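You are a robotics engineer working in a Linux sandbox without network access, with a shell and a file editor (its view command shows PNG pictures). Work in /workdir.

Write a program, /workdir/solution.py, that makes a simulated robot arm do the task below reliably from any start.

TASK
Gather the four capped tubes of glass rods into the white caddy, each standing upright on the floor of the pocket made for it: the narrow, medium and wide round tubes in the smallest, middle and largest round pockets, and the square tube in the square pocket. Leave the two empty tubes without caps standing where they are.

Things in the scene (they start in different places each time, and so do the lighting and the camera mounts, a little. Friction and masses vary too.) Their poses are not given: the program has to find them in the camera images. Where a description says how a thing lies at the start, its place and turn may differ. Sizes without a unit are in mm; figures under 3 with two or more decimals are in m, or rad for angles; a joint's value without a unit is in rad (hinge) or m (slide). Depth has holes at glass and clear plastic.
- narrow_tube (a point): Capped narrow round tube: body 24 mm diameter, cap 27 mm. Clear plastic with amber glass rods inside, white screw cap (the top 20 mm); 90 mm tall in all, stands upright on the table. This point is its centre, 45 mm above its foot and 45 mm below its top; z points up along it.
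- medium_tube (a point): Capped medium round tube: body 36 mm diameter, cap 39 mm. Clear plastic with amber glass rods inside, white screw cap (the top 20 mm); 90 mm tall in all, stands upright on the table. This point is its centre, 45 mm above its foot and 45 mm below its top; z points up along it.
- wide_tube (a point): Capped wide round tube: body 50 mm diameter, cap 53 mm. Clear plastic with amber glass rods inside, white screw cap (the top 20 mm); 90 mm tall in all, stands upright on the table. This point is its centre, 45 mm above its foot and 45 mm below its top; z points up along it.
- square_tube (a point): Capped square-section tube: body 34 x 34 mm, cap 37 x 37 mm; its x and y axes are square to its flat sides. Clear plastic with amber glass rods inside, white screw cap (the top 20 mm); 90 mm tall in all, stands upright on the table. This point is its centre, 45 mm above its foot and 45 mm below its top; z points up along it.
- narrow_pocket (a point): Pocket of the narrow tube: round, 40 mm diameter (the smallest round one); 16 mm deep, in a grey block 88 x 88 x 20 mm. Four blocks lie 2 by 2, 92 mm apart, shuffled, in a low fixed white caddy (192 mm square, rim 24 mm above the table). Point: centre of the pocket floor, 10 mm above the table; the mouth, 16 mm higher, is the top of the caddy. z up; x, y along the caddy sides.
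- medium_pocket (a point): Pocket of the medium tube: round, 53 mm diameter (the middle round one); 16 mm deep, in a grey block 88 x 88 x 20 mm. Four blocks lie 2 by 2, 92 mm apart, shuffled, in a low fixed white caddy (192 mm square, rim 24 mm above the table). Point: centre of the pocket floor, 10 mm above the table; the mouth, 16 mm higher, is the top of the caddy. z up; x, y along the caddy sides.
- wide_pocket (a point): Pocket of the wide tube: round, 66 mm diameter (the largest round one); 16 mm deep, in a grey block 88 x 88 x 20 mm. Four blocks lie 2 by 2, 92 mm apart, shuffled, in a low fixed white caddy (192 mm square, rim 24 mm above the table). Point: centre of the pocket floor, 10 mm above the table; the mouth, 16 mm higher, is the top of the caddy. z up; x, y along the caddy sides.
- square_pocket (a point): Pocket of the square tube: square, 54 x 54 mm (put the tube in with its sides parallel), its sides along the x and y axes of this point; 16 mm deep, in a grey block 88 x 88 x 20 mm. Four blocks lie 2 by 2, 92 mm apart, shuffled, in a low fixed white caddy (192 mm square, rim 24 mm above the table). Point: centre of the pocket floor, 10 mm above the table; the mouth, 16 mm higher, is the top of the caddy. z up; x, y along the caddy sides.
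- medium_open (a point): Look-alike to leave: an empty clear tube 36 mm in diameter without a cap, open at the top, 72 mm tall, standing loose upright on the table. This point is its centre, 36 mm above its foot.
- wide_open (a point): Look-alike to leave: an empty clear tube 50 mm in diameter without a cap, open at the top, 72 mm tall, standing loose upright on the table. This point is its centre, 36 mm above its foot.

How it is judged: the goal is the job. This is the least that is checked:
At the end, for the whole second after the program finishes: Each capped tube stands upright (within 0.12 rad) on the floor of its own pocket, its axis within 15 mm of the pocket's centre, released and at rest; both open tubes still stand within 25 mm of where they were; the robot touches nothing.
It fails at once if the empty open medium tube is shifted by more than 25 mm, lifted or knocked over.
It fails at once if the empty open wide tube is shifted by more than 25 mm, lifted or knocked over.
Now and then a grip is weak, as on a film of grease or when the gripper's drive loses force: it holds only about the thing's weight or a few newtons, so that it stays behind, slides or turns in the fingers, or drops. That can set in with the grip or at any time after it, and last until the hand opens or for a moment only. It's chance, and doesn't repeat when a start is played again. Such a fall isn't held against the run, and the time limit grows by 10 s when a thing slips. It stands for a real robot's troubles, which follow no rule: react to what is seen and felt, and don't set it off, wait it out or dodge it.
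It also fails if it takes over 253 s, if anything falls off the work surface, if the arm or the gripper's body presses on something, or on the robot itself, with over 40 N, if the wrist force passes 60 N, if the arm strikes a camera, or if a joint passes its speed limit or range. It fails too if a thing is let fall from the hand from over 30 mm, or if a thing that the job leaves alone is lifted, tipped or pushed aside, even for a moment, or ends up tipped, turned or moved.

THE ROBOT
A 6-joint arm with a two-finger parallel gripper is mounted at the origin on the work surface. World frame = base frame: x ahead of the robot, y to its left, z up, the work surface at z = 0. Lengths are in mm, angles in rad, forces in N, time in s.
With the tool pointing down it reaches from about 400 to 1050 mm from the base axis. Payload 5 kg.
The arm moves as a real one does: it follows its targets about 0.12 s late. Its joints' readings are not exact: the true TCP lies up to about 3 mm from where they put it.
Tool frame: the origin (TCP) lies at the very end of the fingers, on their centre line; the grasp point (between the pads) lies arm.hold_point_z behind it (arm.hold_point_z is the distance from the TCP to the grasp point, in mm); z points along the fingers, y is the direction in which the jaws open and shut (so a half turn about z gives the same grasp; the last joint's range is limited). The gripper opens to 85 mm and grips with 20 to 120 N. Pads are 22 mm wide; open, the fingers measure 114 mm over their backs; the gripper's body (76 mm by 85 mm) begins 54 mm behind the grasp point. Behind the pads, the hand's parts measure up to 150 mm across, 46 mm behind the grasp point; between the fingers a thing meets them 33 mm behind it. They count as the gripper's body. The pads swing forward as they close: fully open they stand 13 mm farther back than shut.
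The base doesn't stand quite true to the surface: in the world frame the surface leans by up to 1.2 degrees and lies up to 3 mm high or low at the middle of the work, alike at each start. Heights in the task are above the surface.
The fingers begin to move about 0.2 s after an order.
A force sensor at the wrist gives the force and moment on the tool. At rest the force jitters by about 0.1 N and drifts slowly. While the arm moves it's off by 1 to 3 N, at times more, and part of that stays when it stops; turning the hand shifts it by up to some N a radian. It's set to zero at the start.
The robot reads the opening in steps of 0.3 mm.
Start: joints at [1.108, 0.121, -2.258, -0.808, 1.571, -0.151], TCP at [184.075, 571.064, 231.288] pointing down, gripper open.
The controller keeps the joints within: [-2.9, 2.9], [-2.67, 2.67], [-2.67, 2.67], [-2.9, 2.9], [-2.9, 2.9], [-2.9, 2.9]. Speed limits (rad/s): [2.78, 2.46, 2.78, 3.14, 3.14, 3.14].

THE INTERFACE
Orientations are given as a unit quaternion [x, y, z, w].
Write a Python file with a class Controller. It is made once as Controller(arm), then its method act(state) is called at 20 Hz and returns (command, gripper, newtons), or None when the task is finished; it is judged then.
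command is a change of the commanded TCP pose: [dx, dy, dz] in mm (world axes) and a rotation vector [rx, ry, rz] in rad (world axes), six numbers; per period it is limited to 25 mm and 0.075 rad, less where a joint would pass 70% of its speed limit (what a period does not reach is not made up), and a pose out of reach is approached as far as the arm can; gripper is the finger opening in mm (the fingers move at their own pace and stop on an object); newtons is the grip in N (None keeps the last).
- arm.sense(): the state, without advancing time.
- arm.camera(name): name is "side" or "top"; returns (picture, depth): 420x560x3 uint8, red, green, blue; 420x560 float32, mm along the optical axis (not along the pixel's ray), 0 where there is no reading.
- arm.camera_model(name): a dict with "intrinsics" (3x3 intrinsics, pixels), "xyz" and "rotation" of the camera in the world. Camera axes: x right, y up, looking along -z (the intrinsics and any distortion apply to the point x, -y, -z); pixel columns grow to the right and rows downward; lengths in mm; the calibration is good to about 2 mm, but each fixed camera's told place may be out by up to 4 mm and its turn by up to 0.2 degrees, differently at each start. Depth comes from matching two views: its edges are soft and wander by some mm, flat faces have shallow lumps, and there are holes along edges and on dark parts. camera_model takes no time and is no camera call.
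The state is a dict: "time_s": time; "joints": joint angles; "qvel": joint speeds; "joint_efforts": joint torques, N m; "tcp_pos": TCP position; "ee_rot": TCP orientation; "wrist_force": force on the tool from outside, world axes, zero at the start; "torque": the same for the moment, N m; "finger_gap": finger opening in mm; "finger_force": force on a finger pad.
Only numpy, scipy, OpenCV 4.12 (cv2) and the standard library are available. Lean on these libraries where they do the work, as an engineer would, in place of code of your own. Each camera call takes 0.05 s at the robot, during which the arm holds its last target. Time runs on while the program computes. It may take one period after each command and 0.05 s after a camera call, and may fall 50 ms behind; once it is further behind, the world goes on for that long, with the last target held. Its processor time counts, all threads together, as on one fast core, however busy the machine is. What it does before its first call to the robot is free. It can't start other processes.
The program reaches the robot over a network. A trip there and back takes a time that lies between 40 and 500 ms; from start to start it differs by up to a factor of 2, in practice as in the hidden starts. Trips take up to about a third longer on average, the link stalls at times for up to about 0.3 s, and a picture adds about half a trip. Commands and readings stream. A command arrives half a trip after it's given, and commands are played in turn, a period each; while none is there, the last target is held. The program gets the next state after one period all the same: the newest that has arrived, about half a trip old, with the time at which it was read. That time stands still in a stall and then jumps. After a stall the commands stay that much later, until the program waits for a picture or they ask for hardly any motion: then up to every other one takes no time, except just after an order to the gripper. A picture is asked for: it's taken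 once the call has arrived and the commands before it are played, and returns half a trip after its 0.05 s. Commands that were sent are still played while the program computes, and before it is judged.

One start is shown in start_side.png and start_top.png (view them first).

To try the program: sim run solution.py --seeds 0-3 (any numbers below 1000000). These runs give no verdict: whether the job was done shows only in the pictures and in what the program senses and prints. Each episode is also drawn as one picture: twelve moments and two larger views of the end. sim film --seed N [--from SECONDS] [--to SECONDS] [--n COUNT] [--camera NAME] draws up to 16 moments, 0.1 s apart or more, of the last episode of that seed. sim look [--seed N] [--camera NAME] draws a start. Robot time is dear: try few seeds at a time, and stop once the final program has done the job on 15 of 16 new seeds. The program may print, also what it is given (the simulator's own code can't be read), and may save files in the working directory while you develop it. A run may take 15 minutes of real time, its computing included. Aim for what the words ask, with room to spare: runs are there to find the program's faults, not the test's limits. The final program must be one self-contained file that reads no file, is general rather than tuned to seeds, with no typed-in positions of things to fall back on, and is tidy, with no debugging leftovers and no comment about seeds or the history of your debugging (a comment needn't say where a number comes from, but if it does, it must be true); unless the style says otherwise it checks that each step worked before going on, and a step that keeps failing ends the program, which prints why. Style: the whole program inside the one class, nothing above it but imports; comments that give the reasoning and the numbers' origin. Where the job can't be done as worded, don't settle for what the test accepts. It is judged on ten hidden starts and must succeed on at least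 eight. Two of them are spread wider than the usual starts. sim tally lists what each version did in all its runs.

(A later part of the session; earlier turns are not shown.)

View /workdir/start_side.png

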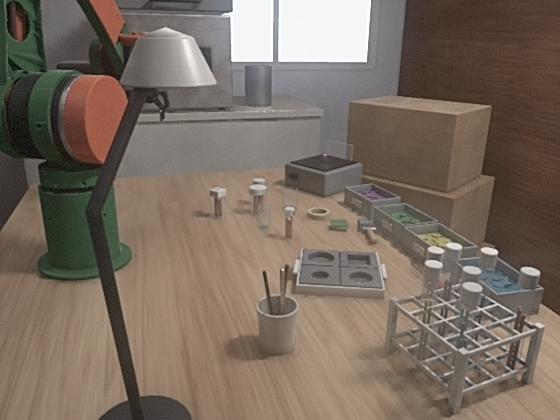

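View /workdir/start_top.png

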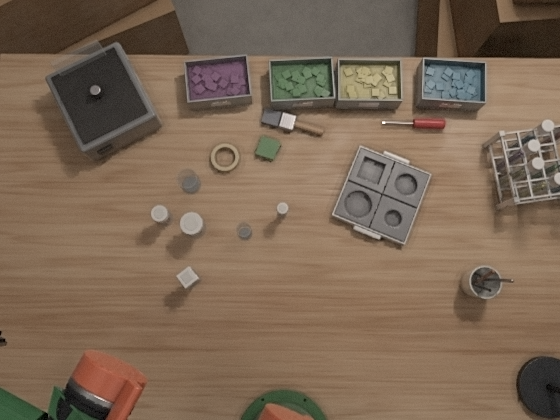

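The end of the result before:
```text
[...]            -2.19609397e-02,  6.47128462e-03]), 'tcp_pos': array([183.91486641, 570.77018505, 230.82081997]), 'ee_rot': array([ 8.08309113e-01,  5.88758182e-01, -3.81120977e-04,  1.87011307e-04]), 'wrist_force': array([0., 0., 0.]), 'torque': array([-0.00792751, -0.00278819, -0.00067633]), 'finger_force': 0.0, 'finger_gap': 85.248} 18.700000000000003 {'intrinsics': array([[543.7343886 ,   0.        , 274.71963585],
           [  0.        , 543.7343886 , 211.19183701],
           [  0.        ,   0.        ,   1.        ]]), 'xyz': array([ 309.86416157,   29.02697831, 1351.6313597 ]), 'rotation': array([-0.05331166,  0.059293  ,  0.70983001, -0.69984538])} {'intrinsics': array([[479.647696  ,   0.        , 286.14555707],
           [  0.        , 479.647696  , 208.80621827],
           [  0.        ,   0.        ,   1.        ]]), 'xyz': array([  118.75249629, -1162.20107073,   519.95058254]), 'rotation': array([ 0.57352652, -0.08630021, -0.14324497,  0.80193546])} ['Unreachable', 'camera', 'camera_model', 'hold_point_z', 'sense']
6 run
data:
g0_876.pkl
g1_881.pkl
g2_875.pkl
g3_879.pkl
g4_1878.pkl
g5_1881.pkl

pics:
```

```bash
cd /workdir; cat > v.py <<'E'
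import pickle,glob,numpy as np,cv2
from scipy.spatial.transform import Rotation as R
fs=sorted(glob.glob('data/g*.pkl'))
def cloud(m,d):
    K=m['intrinsics'];v,u=np.indices(d.shape)
    p=np.stack([(u-K[0,2])/K[0,0]*d,-(v-K[1,2])/K[1,1]*d,-d],-1)
    return p@R.from_quat(m['rotation']).as_matrix().T+m['xyz']
if __name__=='__main__':
  T=[];Z=[]
  for f in fs:
    d=pickle.load(open(f,'rb'))
    im,de=d['top'][0]
    P=cloud(d['top_m'],de)
    z=cv2.applyColorMap(np.clip((P[...,2]+20)*2,0,255).astype('u1'),cv2.COLORMAP_TURBO);z[de==0]=0
    T.append(im[...,::-1]);Z.append(z)
  cv2.imwrite('a.png',np.vstack([np.hstack(T[:3]),np.hstack(T[3:6])]))
  cv2.imwrite('b.png',np.vstack([np.hstack(Z[:3]),np.hstack(Z[3:6])]))
  d=pickle.load(open(fs[0],'rb'))
  o=[]
  for k in (0,1):
    im,de=d['top'][k];P=cloud(d['top_m'],de)
    z=cv2.applyColorMap(np.clip((P[...,2]+20)*2,0,255).astype('u1'),cv2.COLORMAP_TURBO);z[de==0]=0
    o.append(z)
  c=np.vstack([x[120:310,120:460] for x in [im[...,::-1]]+o[:1]])
  cv2.imwrite('c.png',cv2.resize(c,None,fx=4,fy=4,interpolation=cv2.INTER_NEAREST))
  a=np.array([x[1] for x in d['top']]);print(np.median(a.std(0)), (a==0).any(0).mean(),(a==0).all(0).mean())
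E
python3 v.py
```

View /workdir/a.png

View /workdir/b.png

View /workdir/c.png

```text
2.5280685 0.06848214285714285 0.02457908163265306
```

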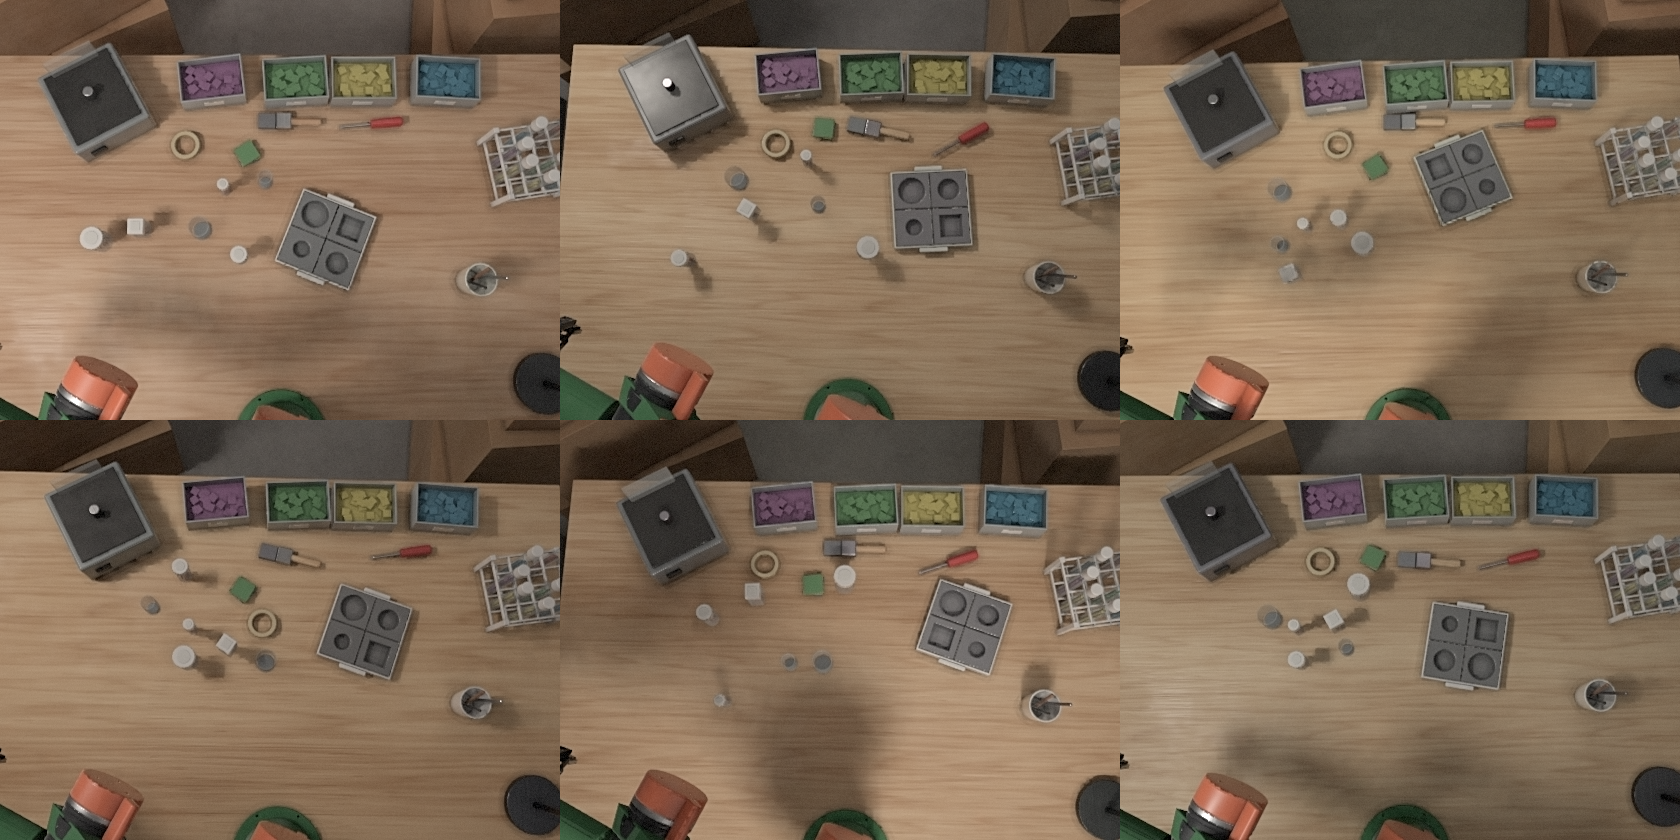

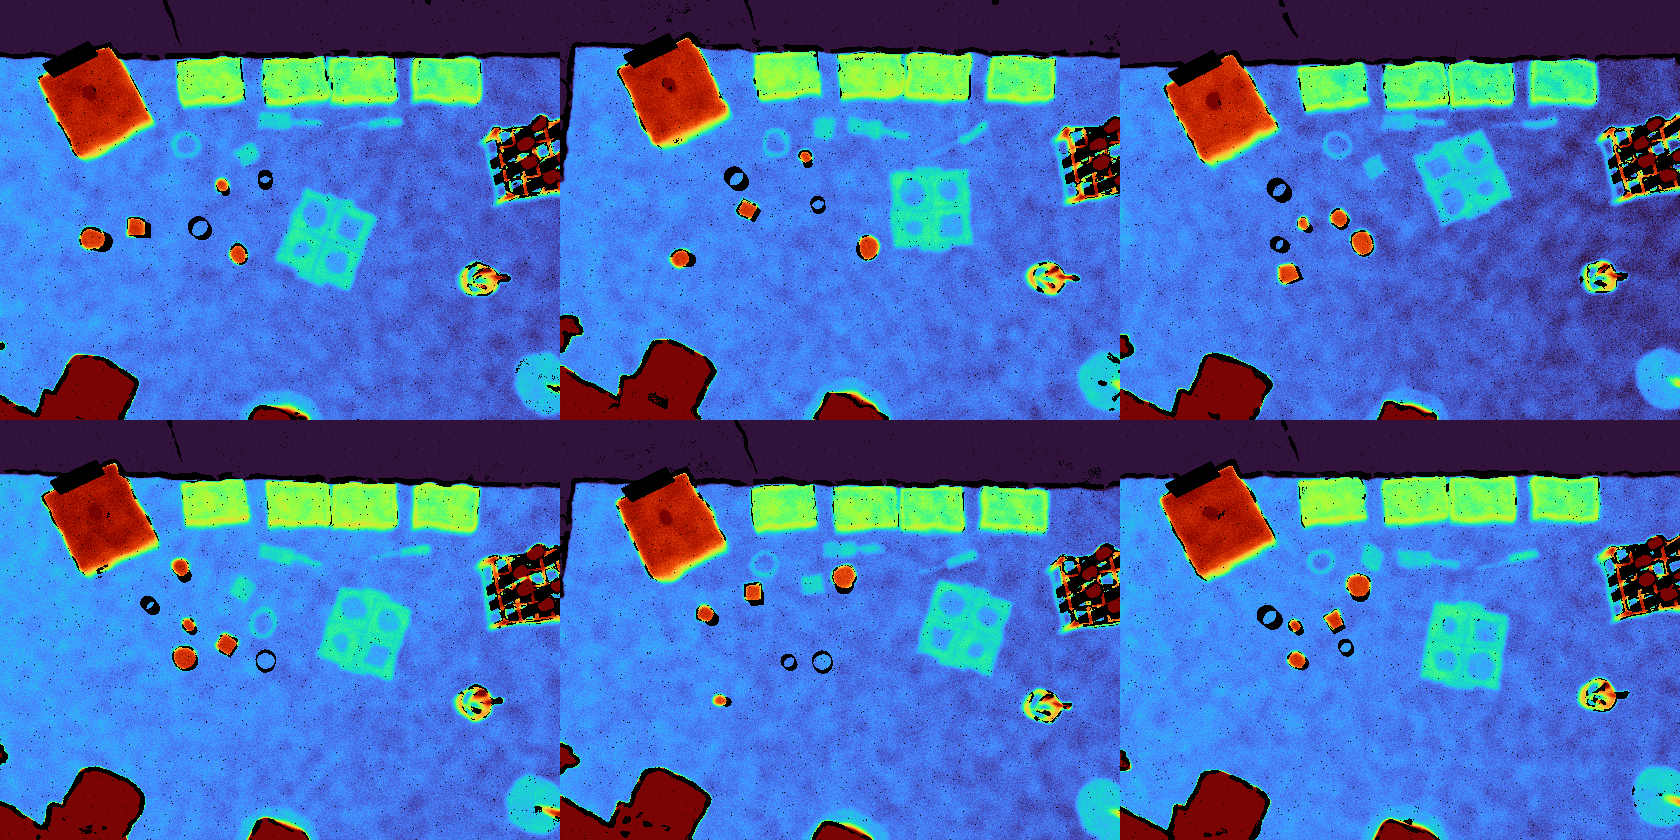

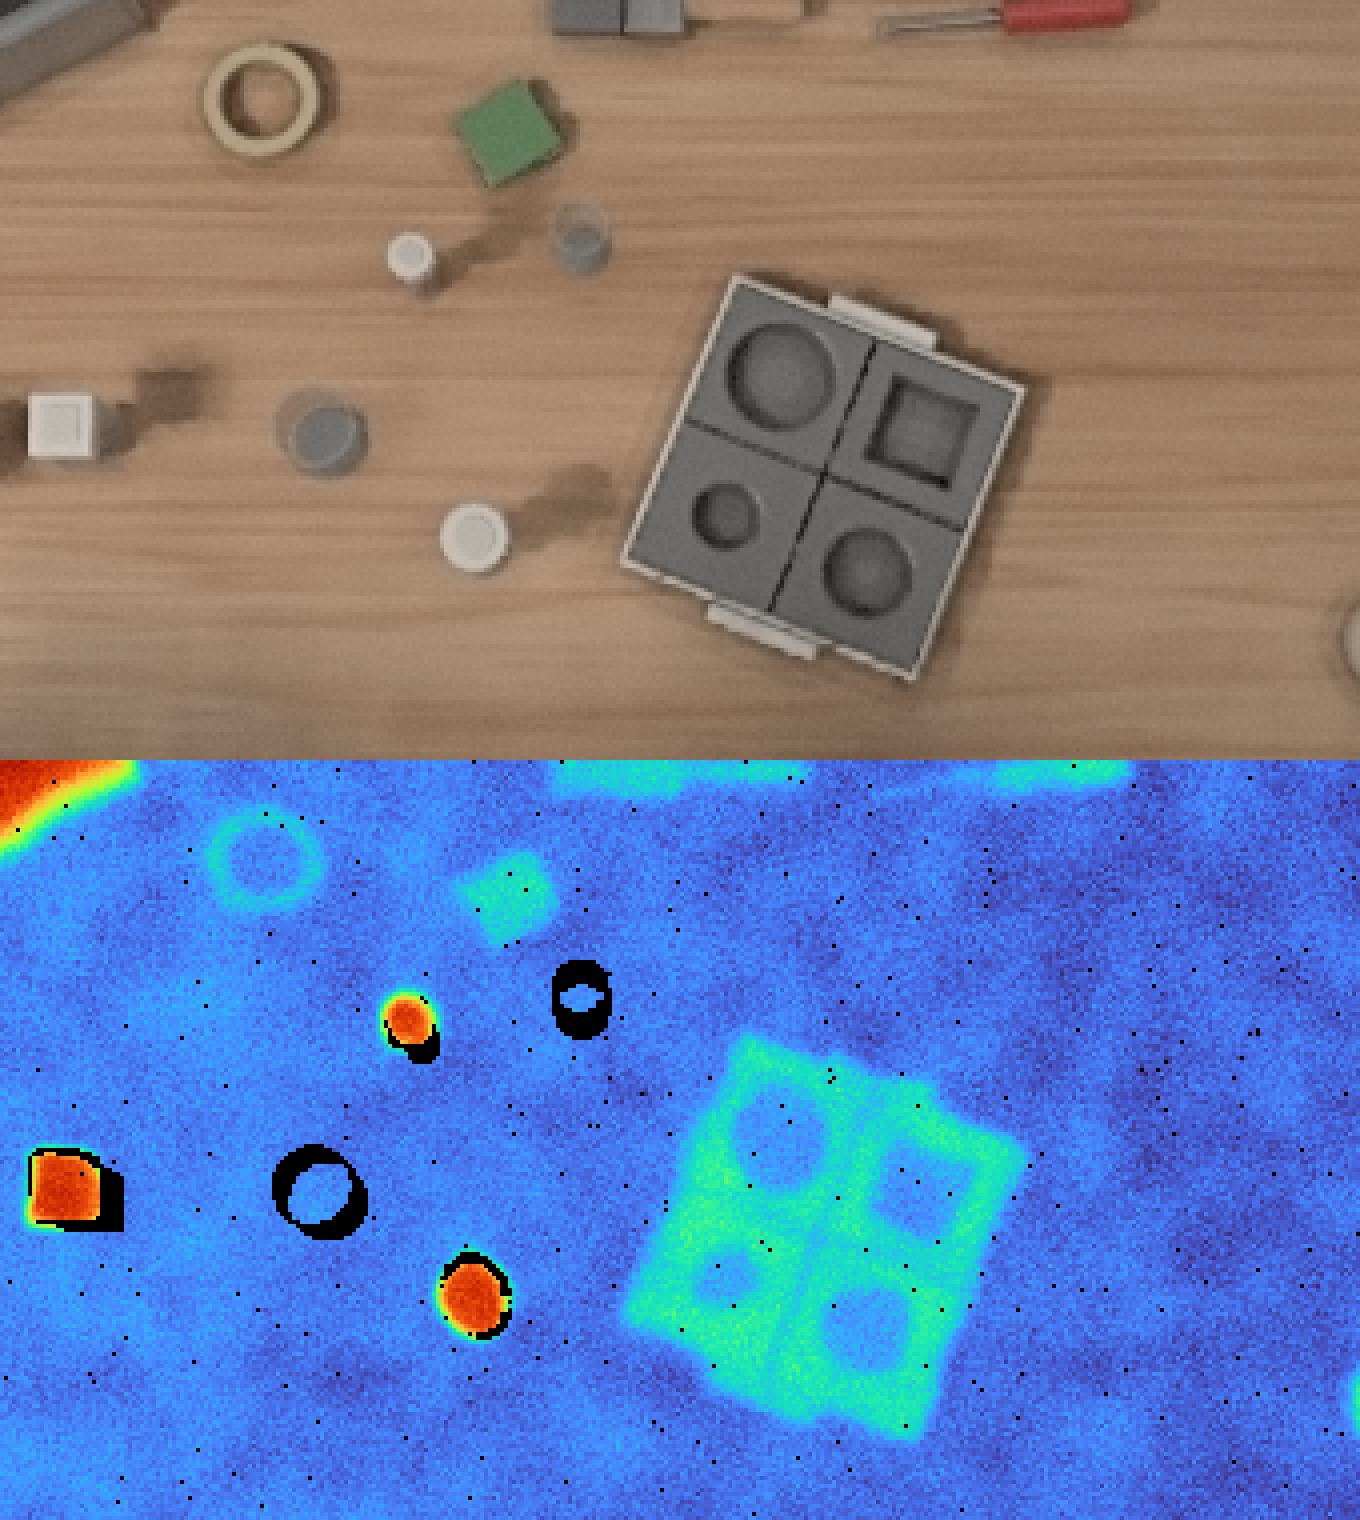

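```bash
cd /workdir; cat > v2.py <<'E'
from v import *
from scipy import ndimage as ni
rows=[];cad=[]
for f in fs:
    d=pickle.load(open(f,'rb'))
    im=np.mean([x[0] for x in d['top']],0).astype('f4')
    D=np.array([x[1] for x in d['top']]); n=(D>0).sum(0); de=D.sum(0)/np.maximum(n,1)
    for nm in ('side','top'):
      P=cloud(d[nm+'_m'],d[nm][0][1] if nm=='side' else de); ok=(abs(P[...,2])<25)&(P[...,0]>200)&(P[...,0]<750)&(abs(P[...,1])<500)
      Q=P[ok]
      for t in (15,8,5,5):
        A=np.c_[Q[:,0]-550,Q[:,1],np.ones(len(Q))];c=np.linalg.lstsq(A,Q[:,2],rcond=None)[0];Q=Q[abs(A@c-Q[:,2])<t]
      print(nm,np.round(c,4),end=' ')
    H=P[...,2]-(c[0]*(P[...,0]-550)+c[1]*P[...,1]+c[2])
    l,k=ni.label((H>78)&(H<100)&(n>0)); row=[]
    for i in range(1,k+1):
        m=l==i;p=P[m].mean(0)
        if 25<m.sum()<600 and p[1]>-200 and 300<p[0]<800 and len(row)<4:
            v,u=map(int,ni.center_of_mass(m)); print((*p[:2].round().astype(int).tolist(),round(float(np.median(H[m])),1),int(m.sum())),end='')
            a=im[v-20:v+20,u-20:u+20,::-1]
            row.append(np.hstack([a,np.dstack([a[...,0]]*3)]))
    print()
    while len(row)<4: row.append(row[0]*0)
    rows.append(np.hstack(row))
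cv2.imwrite('a.png',cv2.resize(np.vstack(rows)*1.2,None,fx=5,fy=5,interpolation=cv2.INTER_CUBIC))
d=pickle.load(open(fs[0],'rb'));im,de=d['side'][0];P=cloud(d['side_m'],de)
z=cv2.applyColorMap(np.clip((P[...,2]+20)*2,0,255).astype('u1'),cv2.COLORMAP_TURBO);z[de==0]=0
cv2.imwrite('b.png',cv2.resize(np.vstack([im[130:330,120:480,::-1],z[130:330,120:480]]),None,fx=3,fy=3,interpolation=0))
E
python3 v2.py
```

View /workdir/a.png

View /workdir/b.png

```text
side [0.     0.0085 1.4178] top [ 1.2000e-03  8.3000e-03 -1.5818e+00] (585, 138, 85.4, 58)(487, 336, 88.0, 201)(462, 434, 87.6, 327)(422, 96, 88.8, 169)
side [ 0.0048  0.0037 -3.196 ] top [ 0.0007  0.0047 -0.5727] (635, 112, 85.4, 52)(505, 249, 88.1, 189)(421, -41, 89.0, 298)(385, 399, 86.7, 168)
side [-1.0000e-03  7.6000e-03 -2.9005e+00] top [ 1.3000e-03  1.0900e-02 -5.3246e+00] (508, 158, 90.6, 179)(498, 244, 86.6, 57)(448, 103, 89.8, 330)(379, 279, 88.6, 244)
side [0.0064 0.0079 2.2146] top [0.0046 0.0069 2.1758] (677, 245, 87.1, 136)(534, 219, 85.9, 66)(491, 129, 89.3, 185)(457, 226, 87.5, 311)
side [ 0.0042  0.0093 -0.4334] top [-2.0000e-04  6.8000e-03 -1.2636e+00] (659, 11, 88.9, 309)(618, 231, 87.2, 165)(563, 343, 89.6, 153)(356, 299, 85.2, 54)
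side [0.0057 0.0086 2.9325] top [0.0019 0.0076 0.2256] (624, 102, 88.8, 309)(541, 160, 88.7, 150)(529, 253, 87.3, 54)(448, 246, 88.0, 158)
[ WARN:0@1.855] global loadsave.cpp:1063 imwrite_ Unsupported depth image for selected encoder is fallbacked to CV_8U.
```

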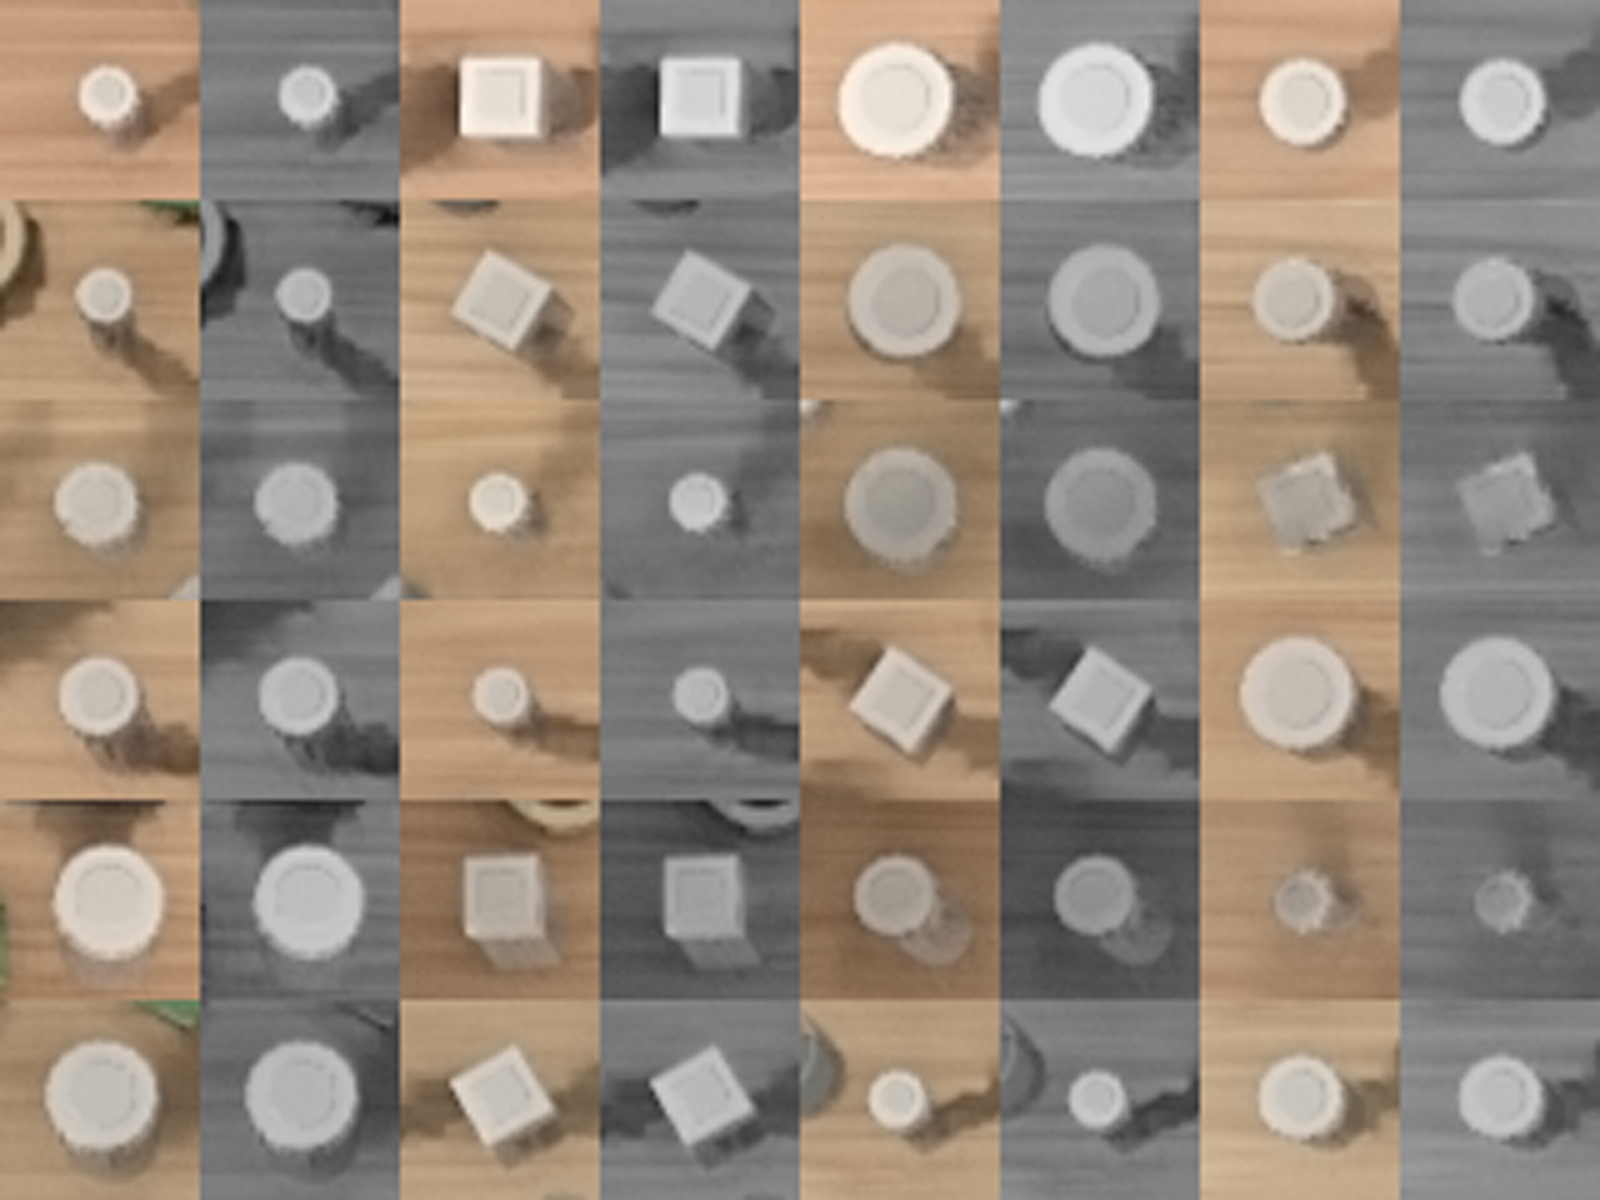

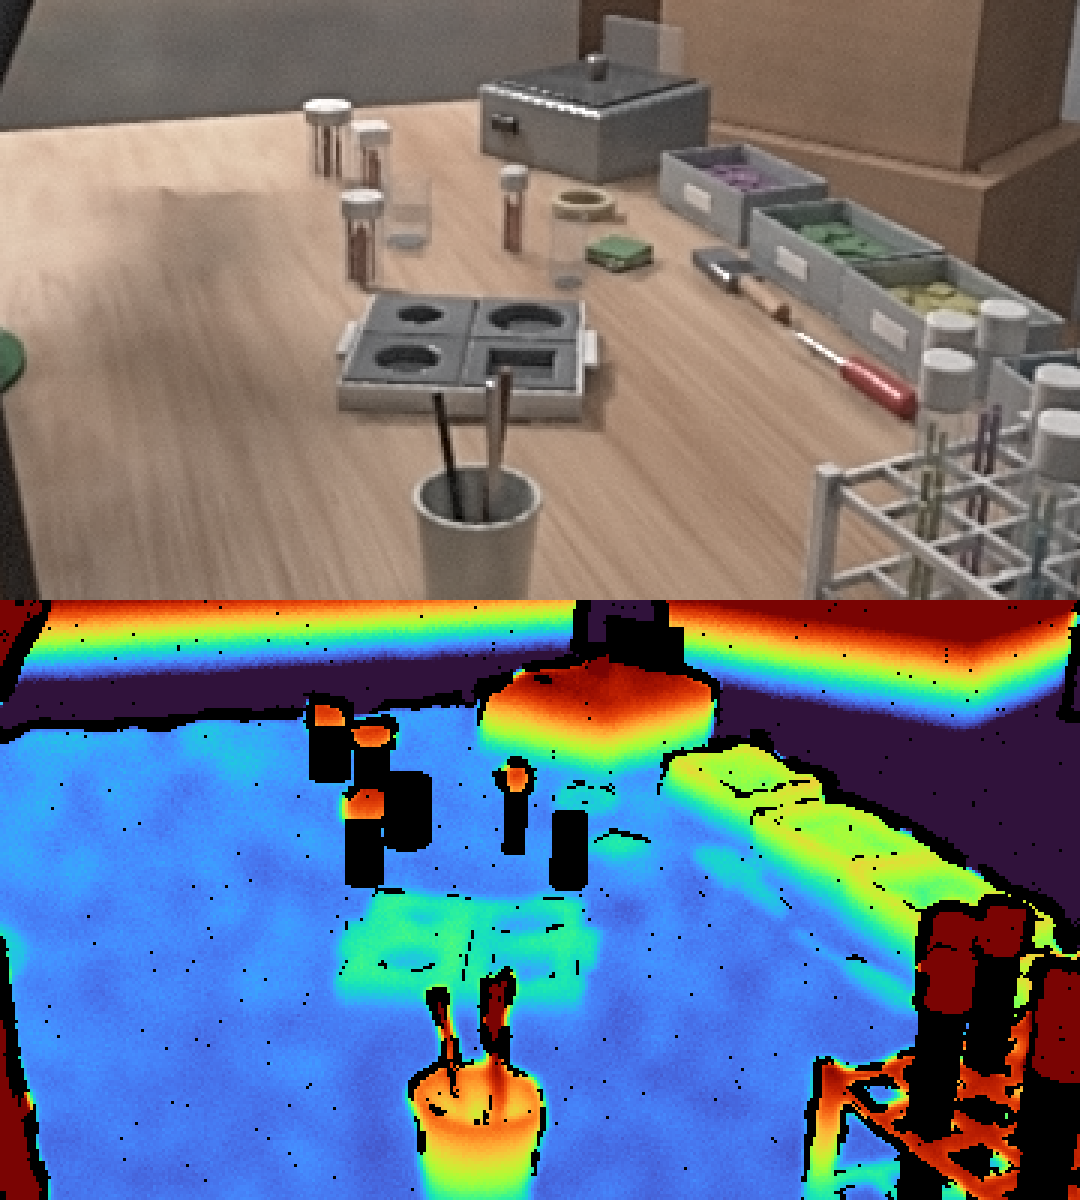

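```bash
cd /workdir; cat > solution.py <<'E'
import itertools
from types import SimpleNamespace

import cv2
import numpy as np
from scipy import ndimage, optimize, sparse
from scipy.sparse import csgraph
from scipy.spatial.transform import Rotation, Slerp


class Controller:
    CAP = {"narrow": 27.0, "medium": 39.0, "wide": 53.0, "square": 37.0}
    POCKET = {"narrow": 40.0, "medium": 53.0, "wide": 66.0, "square": 54.0}
    OPEN_WIDTHS = (50.0, 36.0)
    TUBE_H, CAP_H, OPEN_H = 90.0, 20.0, 72.0
    FLOOR, MOUTH, RIM, CADDY, PITCH = 10.0, 26.0, 24.0, 192.0, 92.0
    DT = 0.05
    CELL = 4.0
    MAP_MIN, MAP_SHAPE = np.array([100.0, -720.0]), (230, 360)
    GRIP_N = 25.0
    BITE = 32.0

    def __init__(self, arm):
        self.arm = arm
        self.state = arm.sense()
        self.pos = np.array(self.state["tcp_pos"], float)
        self.rot = Rotation.from_quat(self.state["ee_rot"])
        self.opening = 85.0
        self.lean, self.origin = None, None
        self.bias = np.zeros(3)
        self.caddy = None
        self.steps = self.job()

    def act(self, state):
        self.state = state
        try:
            return next(self.steps, None)
        except RuntimeError as why:
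            print("Stopped:", why)
            return None

    # ------------------------------------------------------------------ seeing

    def photograph(self, name, frames):
        shots = [self.arm.camera(name) for _ in range(frames)]
        model = self.arm.camera_model(name)
        depths = np.array([s[1] for s in shots])
        count = (depths > 0).sum(0)
        depth = depths.sum(0) / np.maximum(count, 1)
        rgb = np.mean([s[0] for s in shots], 0)
        K = np.array(model["intrinsics"])
        turn, eye = Rotation.from_quat(model["rotation"]), np.array(model["xyz"])
        v, u = np.indices(depth.shape)
        rays = np.dstack([(u - K[0, 2]) / K[0, 0], (K[1, 2] - v) / K[1, 1], -np.ones(u.shape)])
        if self.lean is None:
            self.fit_table((rays * depth[..., None])[count > 0] @ turn.as_matrix().T + eye)
        turn = (self.lean.inv() * turn).as_matrix()
        eye = self.lean.inv().apply(eye - self.origin)
        rays = rays @ turn.T
        cloud = eye + rays * depth[..., None]
        return SimpleNamespace(K=K, turn=turn, eye=eye, rays=rays, cloud=cloud, rgb=rgb, hole=count == 0,
                               height=np.where(count > 0, cloud[..., 2], 0.0),
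                               white=rgb[..., 2] - 0.5 * rgb[..., 0])

    def fit_table(self, points):
        reach = np.hypot(points[:, 0], points[:, 1])
        points = points[(abs(points[:, 2]) < 30) & (reach > 300) & (reach < 850) & (points[:, 0] > 150)][::5]
        A = np.c_[points[:, :2], np.ones(len(points))]
        keep = np.ones(len(points), bool)
        for band in (12, 8, 5, 5, 5):
            plane = np.linalg.lstsq(A[keep], points[keep, 2], rcond=None)[0]
            keep = abs(A @ plane - points[:, 2]) < band
        self.lean = Rotation.from_rotvec([plane[1], -plane[0], 0.0])
        self.origin = np.array([0.0, 0.0, plane[2]])

    @staticmethod
    def project(view, points):
        p = (points - view.eye) @ view.turn
        return np.stack([view.K[0, 2] - view.K[0, 0] * p[..., 0] / p[..., 2],
                         view.K[1, 2] + view.K[1, 1] * p[..., 1] / p[..., 2]], -1)

    def sample(self, view, image, xy, z):
        uv = self.project(view, np.concatenate([xy, np.full(xy.shape[:-1] + (1,), z)], -1))
        return ndimage.map_coordinates(image, [uv[..., 1], uv[..., 0]], order=1, mode="nearest")

    @staticmethod
    def on_level(view, ray, z):
        return (view.eye + ray * ((z - view.eye[2]) / ray[..., 2:]))[..., :2]

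    @staticmethod
    def spin(xy, yaw):
        c, s = np.cos(yaw), np.sin(yaw)
        return np.asarray(xy) @ np.array([[c, s], [-s, c]])

    def outline(self, width, square, yaw=0.0):
        if square:
            side = np.c_[np.full(12, 0.5), np.linspace(-0.42, 0.42, 12)] * width
            turns = yaw + np.arange(4) * np.pi / 2
            return (np.vstack([self.spin(side, a) for a in turns]),
                    np.repeat(np.c_[np.cos(turns), np.sin(turns)], 12, 0))
        a = np.arange(48) * np.pi / 24
        normals = np.c_[np.cos(a), np.sin(a)]
        return normals * width / 2, normals

    @staticmethod
    def polish(score, start, steps):
        simplex = np.vstack([start, start + np.diag(steps)])
        fit = optimize.minimize(lambda p: -score(p), start, method="Nelder-Mead",
                                options={"initial_simplex": simplex, "xatol": 0.02, "fatol": 0.01})
        return fit.x, -fit.fun

    def fit_cap(self, view, kind, guess, z):
        square = kind == "square"
        away = guess - view.eye[:2]

        def score(centres, yaw):
            rim, normals = self.outline(self.CAP[kind], square, yaw)
            weight = np.where(normals @ away > -60, 1.0, 0.3)
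            rim = rim + centres[..., None, :]
            step = (self.sample(view, view.white, rim - 2 * normals, z)
                    - self.sample(view, view.white, rim + 2 * normals, z))
            return (np.sign(step) * np.sqrt(abs(step))) @ weight / weight.sum()

        grid = guess + np.mgrid[-9:9.1:1.5, -9:9.1:1.5].reshape(2, -1).T
        yaws = np.arange(0, np.pi / 2, 0.1) if square else [0.0]
        table = np.array([score(grid, yaw) for yaw in yaws])
        i, j = np.unravel_index(table.argmax(), table.shape)
        best, value = self.polish(lambda p: score(p[:2], p[2] * square), np.r_[grid[j], yaws[i]], [1, 1, 0.05])
        return SimpleNamespace(kind=kind, xy=best[:2], yaw=best[2] * square, top=z, score=value)

    def find_caddy(self, view):
        cells = np.moveaxis(np.indices(self.MAP_SHAPE), 0, -1) * self.CELL + self.MAP_MIN
        relief = np.clip(self.sample(view, view.height, cells, self.MOUTH), 0, 50).astype(np.float32)
        local = np.moveaxis(np.mgrid[-36:37, -36:37], 0, -1) * self.CELL
        best = (-1.0, None)
        for yaw in np.arange(0, np.pi / 2, 0.05):
            p = abs(self.spin(local, -yaw))
            pit = np.linalg.norm(p - self.PITCH / 2, axis=-1) < 27
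            model = np.where(p.max(-1) < self.CADDY / 2, np.where(pit, self.FLOOR, self.MOUTH), 0)
            misfit = cv2.matchTemplate(relief, model.astype(np.float32), cv2.TM_CCOEFF_NORMED,
                                       mask=(p.max(-1) < self.CADDY / 2 + 14).astype(np.float32))
            misfit = np.nan_to_num(misfit, nan=0, posinf=0, neginf=0)
            misfit[misfit > 1] = 0
            i, j = np.unravel_index(misfit.argmax(), misfit.shape)
            best = max(best, (misfit[i, j], np.r_[cells[i + 36, j + 36], yaw]), key=lambda b: b[0])
        if best[0] < 0.6:
            raise RuntimeError("the caddy is not in view")

        def rim_score(p):
            rim, normals = self.outline(self.CADDY - 3, True, p[2])
            inner, on, outer = (self.sample(view, view.white, p[:2] + rim + d * normals, self.RIM) for d in (-4, 0, 4))
            return np.mean(2 * on - inner - outer)

        starts = best[1] + np.mgrid[-4:5:2, -4:5:2, -0.05:0.06:0.025].reshape(3, -1).T
        pose, _ = self.polish(rim_score, max(starts, key=rim_score), [1, 1, 0.01])
        centres = pose[:2] + self.spin(np.array([[1, 1], [1, -1], [-1, 1], [-1, -1]]) * self.PITCH / 2, pose[2])
        grey = view.rgb.mean(-1)
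        fit = np.zeros((4, 4))
        for (i, kind), j in itertools.product(enumerate(self.POCKET), range(4)):
            rim, normals = self.outline(self.POCKET[kind], kind == "square", pose[2])
            for image, reach, scale in ((grey, 2, 15), (view.height, 4, 10)):
                step = (self.sample(view, image, centres[j] + rim + reach * normals, self.MOUTH)
                        - self.sample(view, image, centres[j] + rim - reach * normals, self.MOUTH))
                fit[i, j] += np.mean(np.clip(step / scale, -1, 1))
        order = optimize.linear_sum_assignment(-fit)[1]
        return SimpleNamespace(xy=pose[:2], yaw=pose[2], pockets=dict(zip(self.POCKET, centres[order])),dbg=(best,fit))

    def find_standing(self, view):
        labels, count = ndimage.label(view.height > 60)
        blobs = []
        for i, box in enumerate(ndimage.find_objects(labels)):
            mask = labels[box] == i + 1
            if not 25 < mask.sum() < 700:
                continue
            top = np.percentile(view.height[box][mask], 75)
            xy = self.on_level(view, view.rays[box][mask].mean(0), top)
            if 80 < top < 110 and self.in_reach(xy):
                pixel = (view.eye[2] - top) / view.K[0, 0]
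                blobs.append((xy, top, mask.sum() * pixel ** 2))
        fits, cost = {}, np.full((4, len(blobs) + 4), 0.0)
        for (i, kind), (j, (xy, top, area)) in itertools.product(enumerate(self.CAP), enumerate(blobs)):
            base = self.FLOOR if self.over_caddy(xy) else 0.0
            width = np.sqrt(area if kind == "square" else area * 4 / np.pi)
            if abs(width - self.CAP[kind]) < 11 and abs(top - base - self.TUBE_H) < 7:
                fits[i, j] = self.fit_cap(view, kind, xy, base + self.TUBE_H)
                fits[i, j].dbg=(top,width)
                cost[i, j] = 2.0 - fits[i, j].score
        self.dbg=cost
        pairs = zip(*optimize.linear_sum_assignment(cost))
        return {fits[p].kind: fits[p] for p in pairs if cost[p] < 0}

    @staticmethod
    def in_reach(xy):
        return xy[0] > 150 and 280 < np.hypot(*xy) < 950

    def over_caddy(self, xy, margin=0.0):
        return abs(self.spin(xy - self.caddy.xy, -self.caddy.yaw)).max(-1) < self.CADDY / 2 + margin

    def job(self):
        yield
E
cat > off.py <<'E'
import pickle,glob,numpy as np,cv2,time,importlib,sys
from solution import Controller
np.set_printoptions(precision=2,suppress=True,linewidth=150)
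class Arm:
    hold_point_z=18.7
    def __init__(s,d): s.d=d; s.i=0
    def sense(s): return s.d['st']
    def camera_model(s,n): return s.d[n+'_m']
    def camera(s,n): s.i+=1; return s.d[n][s.i%len(s.d[n])]
def draw(c,v,items,S=4):
    im=cv2.resize(v.rgb[...,::-1].astype('u1'),None,fx=S,fy=S,interpolation=cv2.INTER_CUBIC)
    for xy,z,col in items:
        for p in c.project(v,np.c_[xy,np.full(len(xy),z)]): cv2.circle(im,tuple(((p+.5)*S-.5).round().astype(int).tolist()),1,col,-1)
    return im
if __name__=='__main__':
  O=[]
  for f in sorted(glob.glob('data/g*.pkl')):
    c=Controller(Arm(pickle.load(open(f,'rb'))));t=time.time()
    v=c.photograph('top',3); c.caddy=c.find_caddy(v); T=c.find_standing(v)
    print(f,time.time()-t,c.caddy.xy,c.caddy.yaw,c.caddy.dbg[0]);print(np.hstack([c.caddy.dbg[1],c.dbg[:,:-4]]))
    print([(k,np.round(t.dbg,1)) for k,t in T.items()])
    it=[(t.xy+c.outline(c.CAP[k],k=='square',t.yaw)[0][::2],t.top,(0,0,255)) for k,t in T.items()]
    it+=[(p+c.outline(c.POCKET[k],k=='square',c.caddy.yaw)[0][::2],26,(0,255,0)) for k,p in c.caddy.pockets.items()]
    O.append(draw(c,v,it,3)[330:900,210:1320])
  cv2.imwrite('a.png',np.vstack([np.hstack(O[i:i+2]) for i in (0,2,4)]))
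E
python3 off.py
```

View /workdir/a.png

```text
data/g0_876.pkl 1.7245581150054932 [ 466.04 -109.62] 1.182929503801772 (np.float32(0.7865736), array([ 468.  , -112.  ,    1.15]))
[[ 1.9  -0.4  -0.33 -0.35  0.   -3.85  0.    0.    0.    0.  ]
 [ 0.24 -0.19  1.87  0.89  0.    0.   -3.6   0.   -3.94 -0.26]
 [-0.01  1.85  0.35  1.13  0.    0.   -2.13 -3.96  0.   -0.34]
 [ 0.07  0.77  1.09  1.91  0.    0.   -4.8  -1.75 -2.64 -0.88]]
[('narrow', array([86.6, 24.8])), ('medium', array([90.2, 38. ])), ('wide', array([88.8, 51.4])), ('square', array([89.2, 37.5]))]
data/g1_881.pkl 2.269911050796509 [ 526.76 -197.95] 0.06460922702077893 (np.float32(0.8112548), array([ 524.  , -196.  ,    0.05]))
[[-0.41 -0.1   1.86 -0.38 -3.58  0.    0.    0.    0.  ]
 [-0.17  1.94  0.27  0.92  0.   -2.58  0.   -2.71  0.  ]
 [ 1.89  0.24  0.07  1.15  0.    0.   -3.1   0.    0.33]
 [ 0.66  1.08  0.12  1.89  0.   -3.19 -1.05 -1.84 -0.27]]
[('narrow', array([85.6, 24.3])), ('medium', array([87.5, 38.9])), ('wide', array([89.7, 51.5])), ('square', array([89.5, 37.1]))]
data/g2_875.pkl 2.2155797481536865 [ 618.25 -146.67] 0.35602279348199733 (np.float32(0.81402934), array([ 616.  , -148.  ,    0.35]))
[[-0.45 -0.1  -0.17  1.8   0.   -0.87  0.   -3.59  0.    0.    0.  ]
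 [ 0.83  1.9  -0.2   0.34  0.    0.   -3.15  0.    0.    0.   -1.71]
 [ 1.11  0.31  1.76 -0.08  0.    0.    0.    0.   -2.76 -0.14 -0.9 ]
 [ 1.82  1.1   0.77  0.04  0.    0.   -2.24  0.   -1.1  -0.27 -2.02]]
[('narrow', array([88.3, 25.3])), ('medium', array([92.3, 40.4])), ('wide', array([91. , 52.2])), ('square', array([90.1, 39.5]))]
data/g3_879.pkl 1.5704584121704102 [ 541.95 -211.11] 1.2448129528350127 (np.float32(0.81512487), array([ 540.  , -212.  ,    1.25]))
[[ 1.85 -0.27 -0.2  -0.21 -0.66 -1.64  0.    0.36 -3.24  0.    0.    0.  ]
 [ 0.24  0.03  0.92  1.86  0.   -3.29  0.    0.    0.   -2.9   0.   -0.91]
 [ 0.04  1.69  0.93  0.29  0.    0.    0.    0.    0.    0.   -3.22 -0.56]
 [ 0.14  0.73  1.77  1.07  0.   -2.14  0.    0.    0.   -3.76 -1.55 -0.87]]
[('narrow', array([86.6, 26.1])), ('medium', array([88.3, 36.6])), ('wide', array([88.2, 51.1])), ('square', array([90.6, 35.9]))]
data/g4_1878.pkl 1.2940666675567627 [ 552.7  -291.99] 1.2279831278790154 (np.float32(0.8066947), array([ 552.  , -292.  ,    1.25]))
[[-0.3  -0.17  1.79 -0.3   0.    0.    0.   -1.43  0.    0.   -2.11]
 [ 0.71 -0.26  0.21  1.88  0.    0.   -2.35 -3.32  0.    0.17  0.  ]
 [ 1.1   1.82 -0.07  0.35  0.   -3.65  0.    0.    0.   -0.52  0.  ]
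 [ 1.8   0.7   0.02  1.21  0.   -1.7  -3.12 -2.27  0.   -0.76  0.  ]]
[('narrow', array([86.5, 26. ])), ('medium', array([91.1, 37.7])), ('wide', array([90.4, 51.7])), ('square', array([88.4, 35.8]))]
data/g5_1881.pkl 1.6506967544555664 [ 487.3  -156.19] 1.394060220595032 (np.float32(0.808868), array([ 484. , -156. ,    1.4]))
[[-0.28  1.83 -0.24 -0.22  0.    0.    0.   -1.92 -3.55  0.    0.  ]
 [ 1.88  0.16 -0.34  0.82  0.    0.    0.   -2.85  0.   -3.08 -0.09]
 [ 0.28 -0.    1.91  1.13  0.34  0.   -3.58  0.    0.    0.   -0.29]
 [ 1.08  0.08  0.72  1.81  0.    0.   -1.63 -3.71  0.   -2.14 -0.69]]
[('narrow', array([89.1, 24.3])), ('medium', array([89.4, 38.7])), ('wide', array([90.6, 51.1])), ('square', array([90.4, 33.4]))]
```

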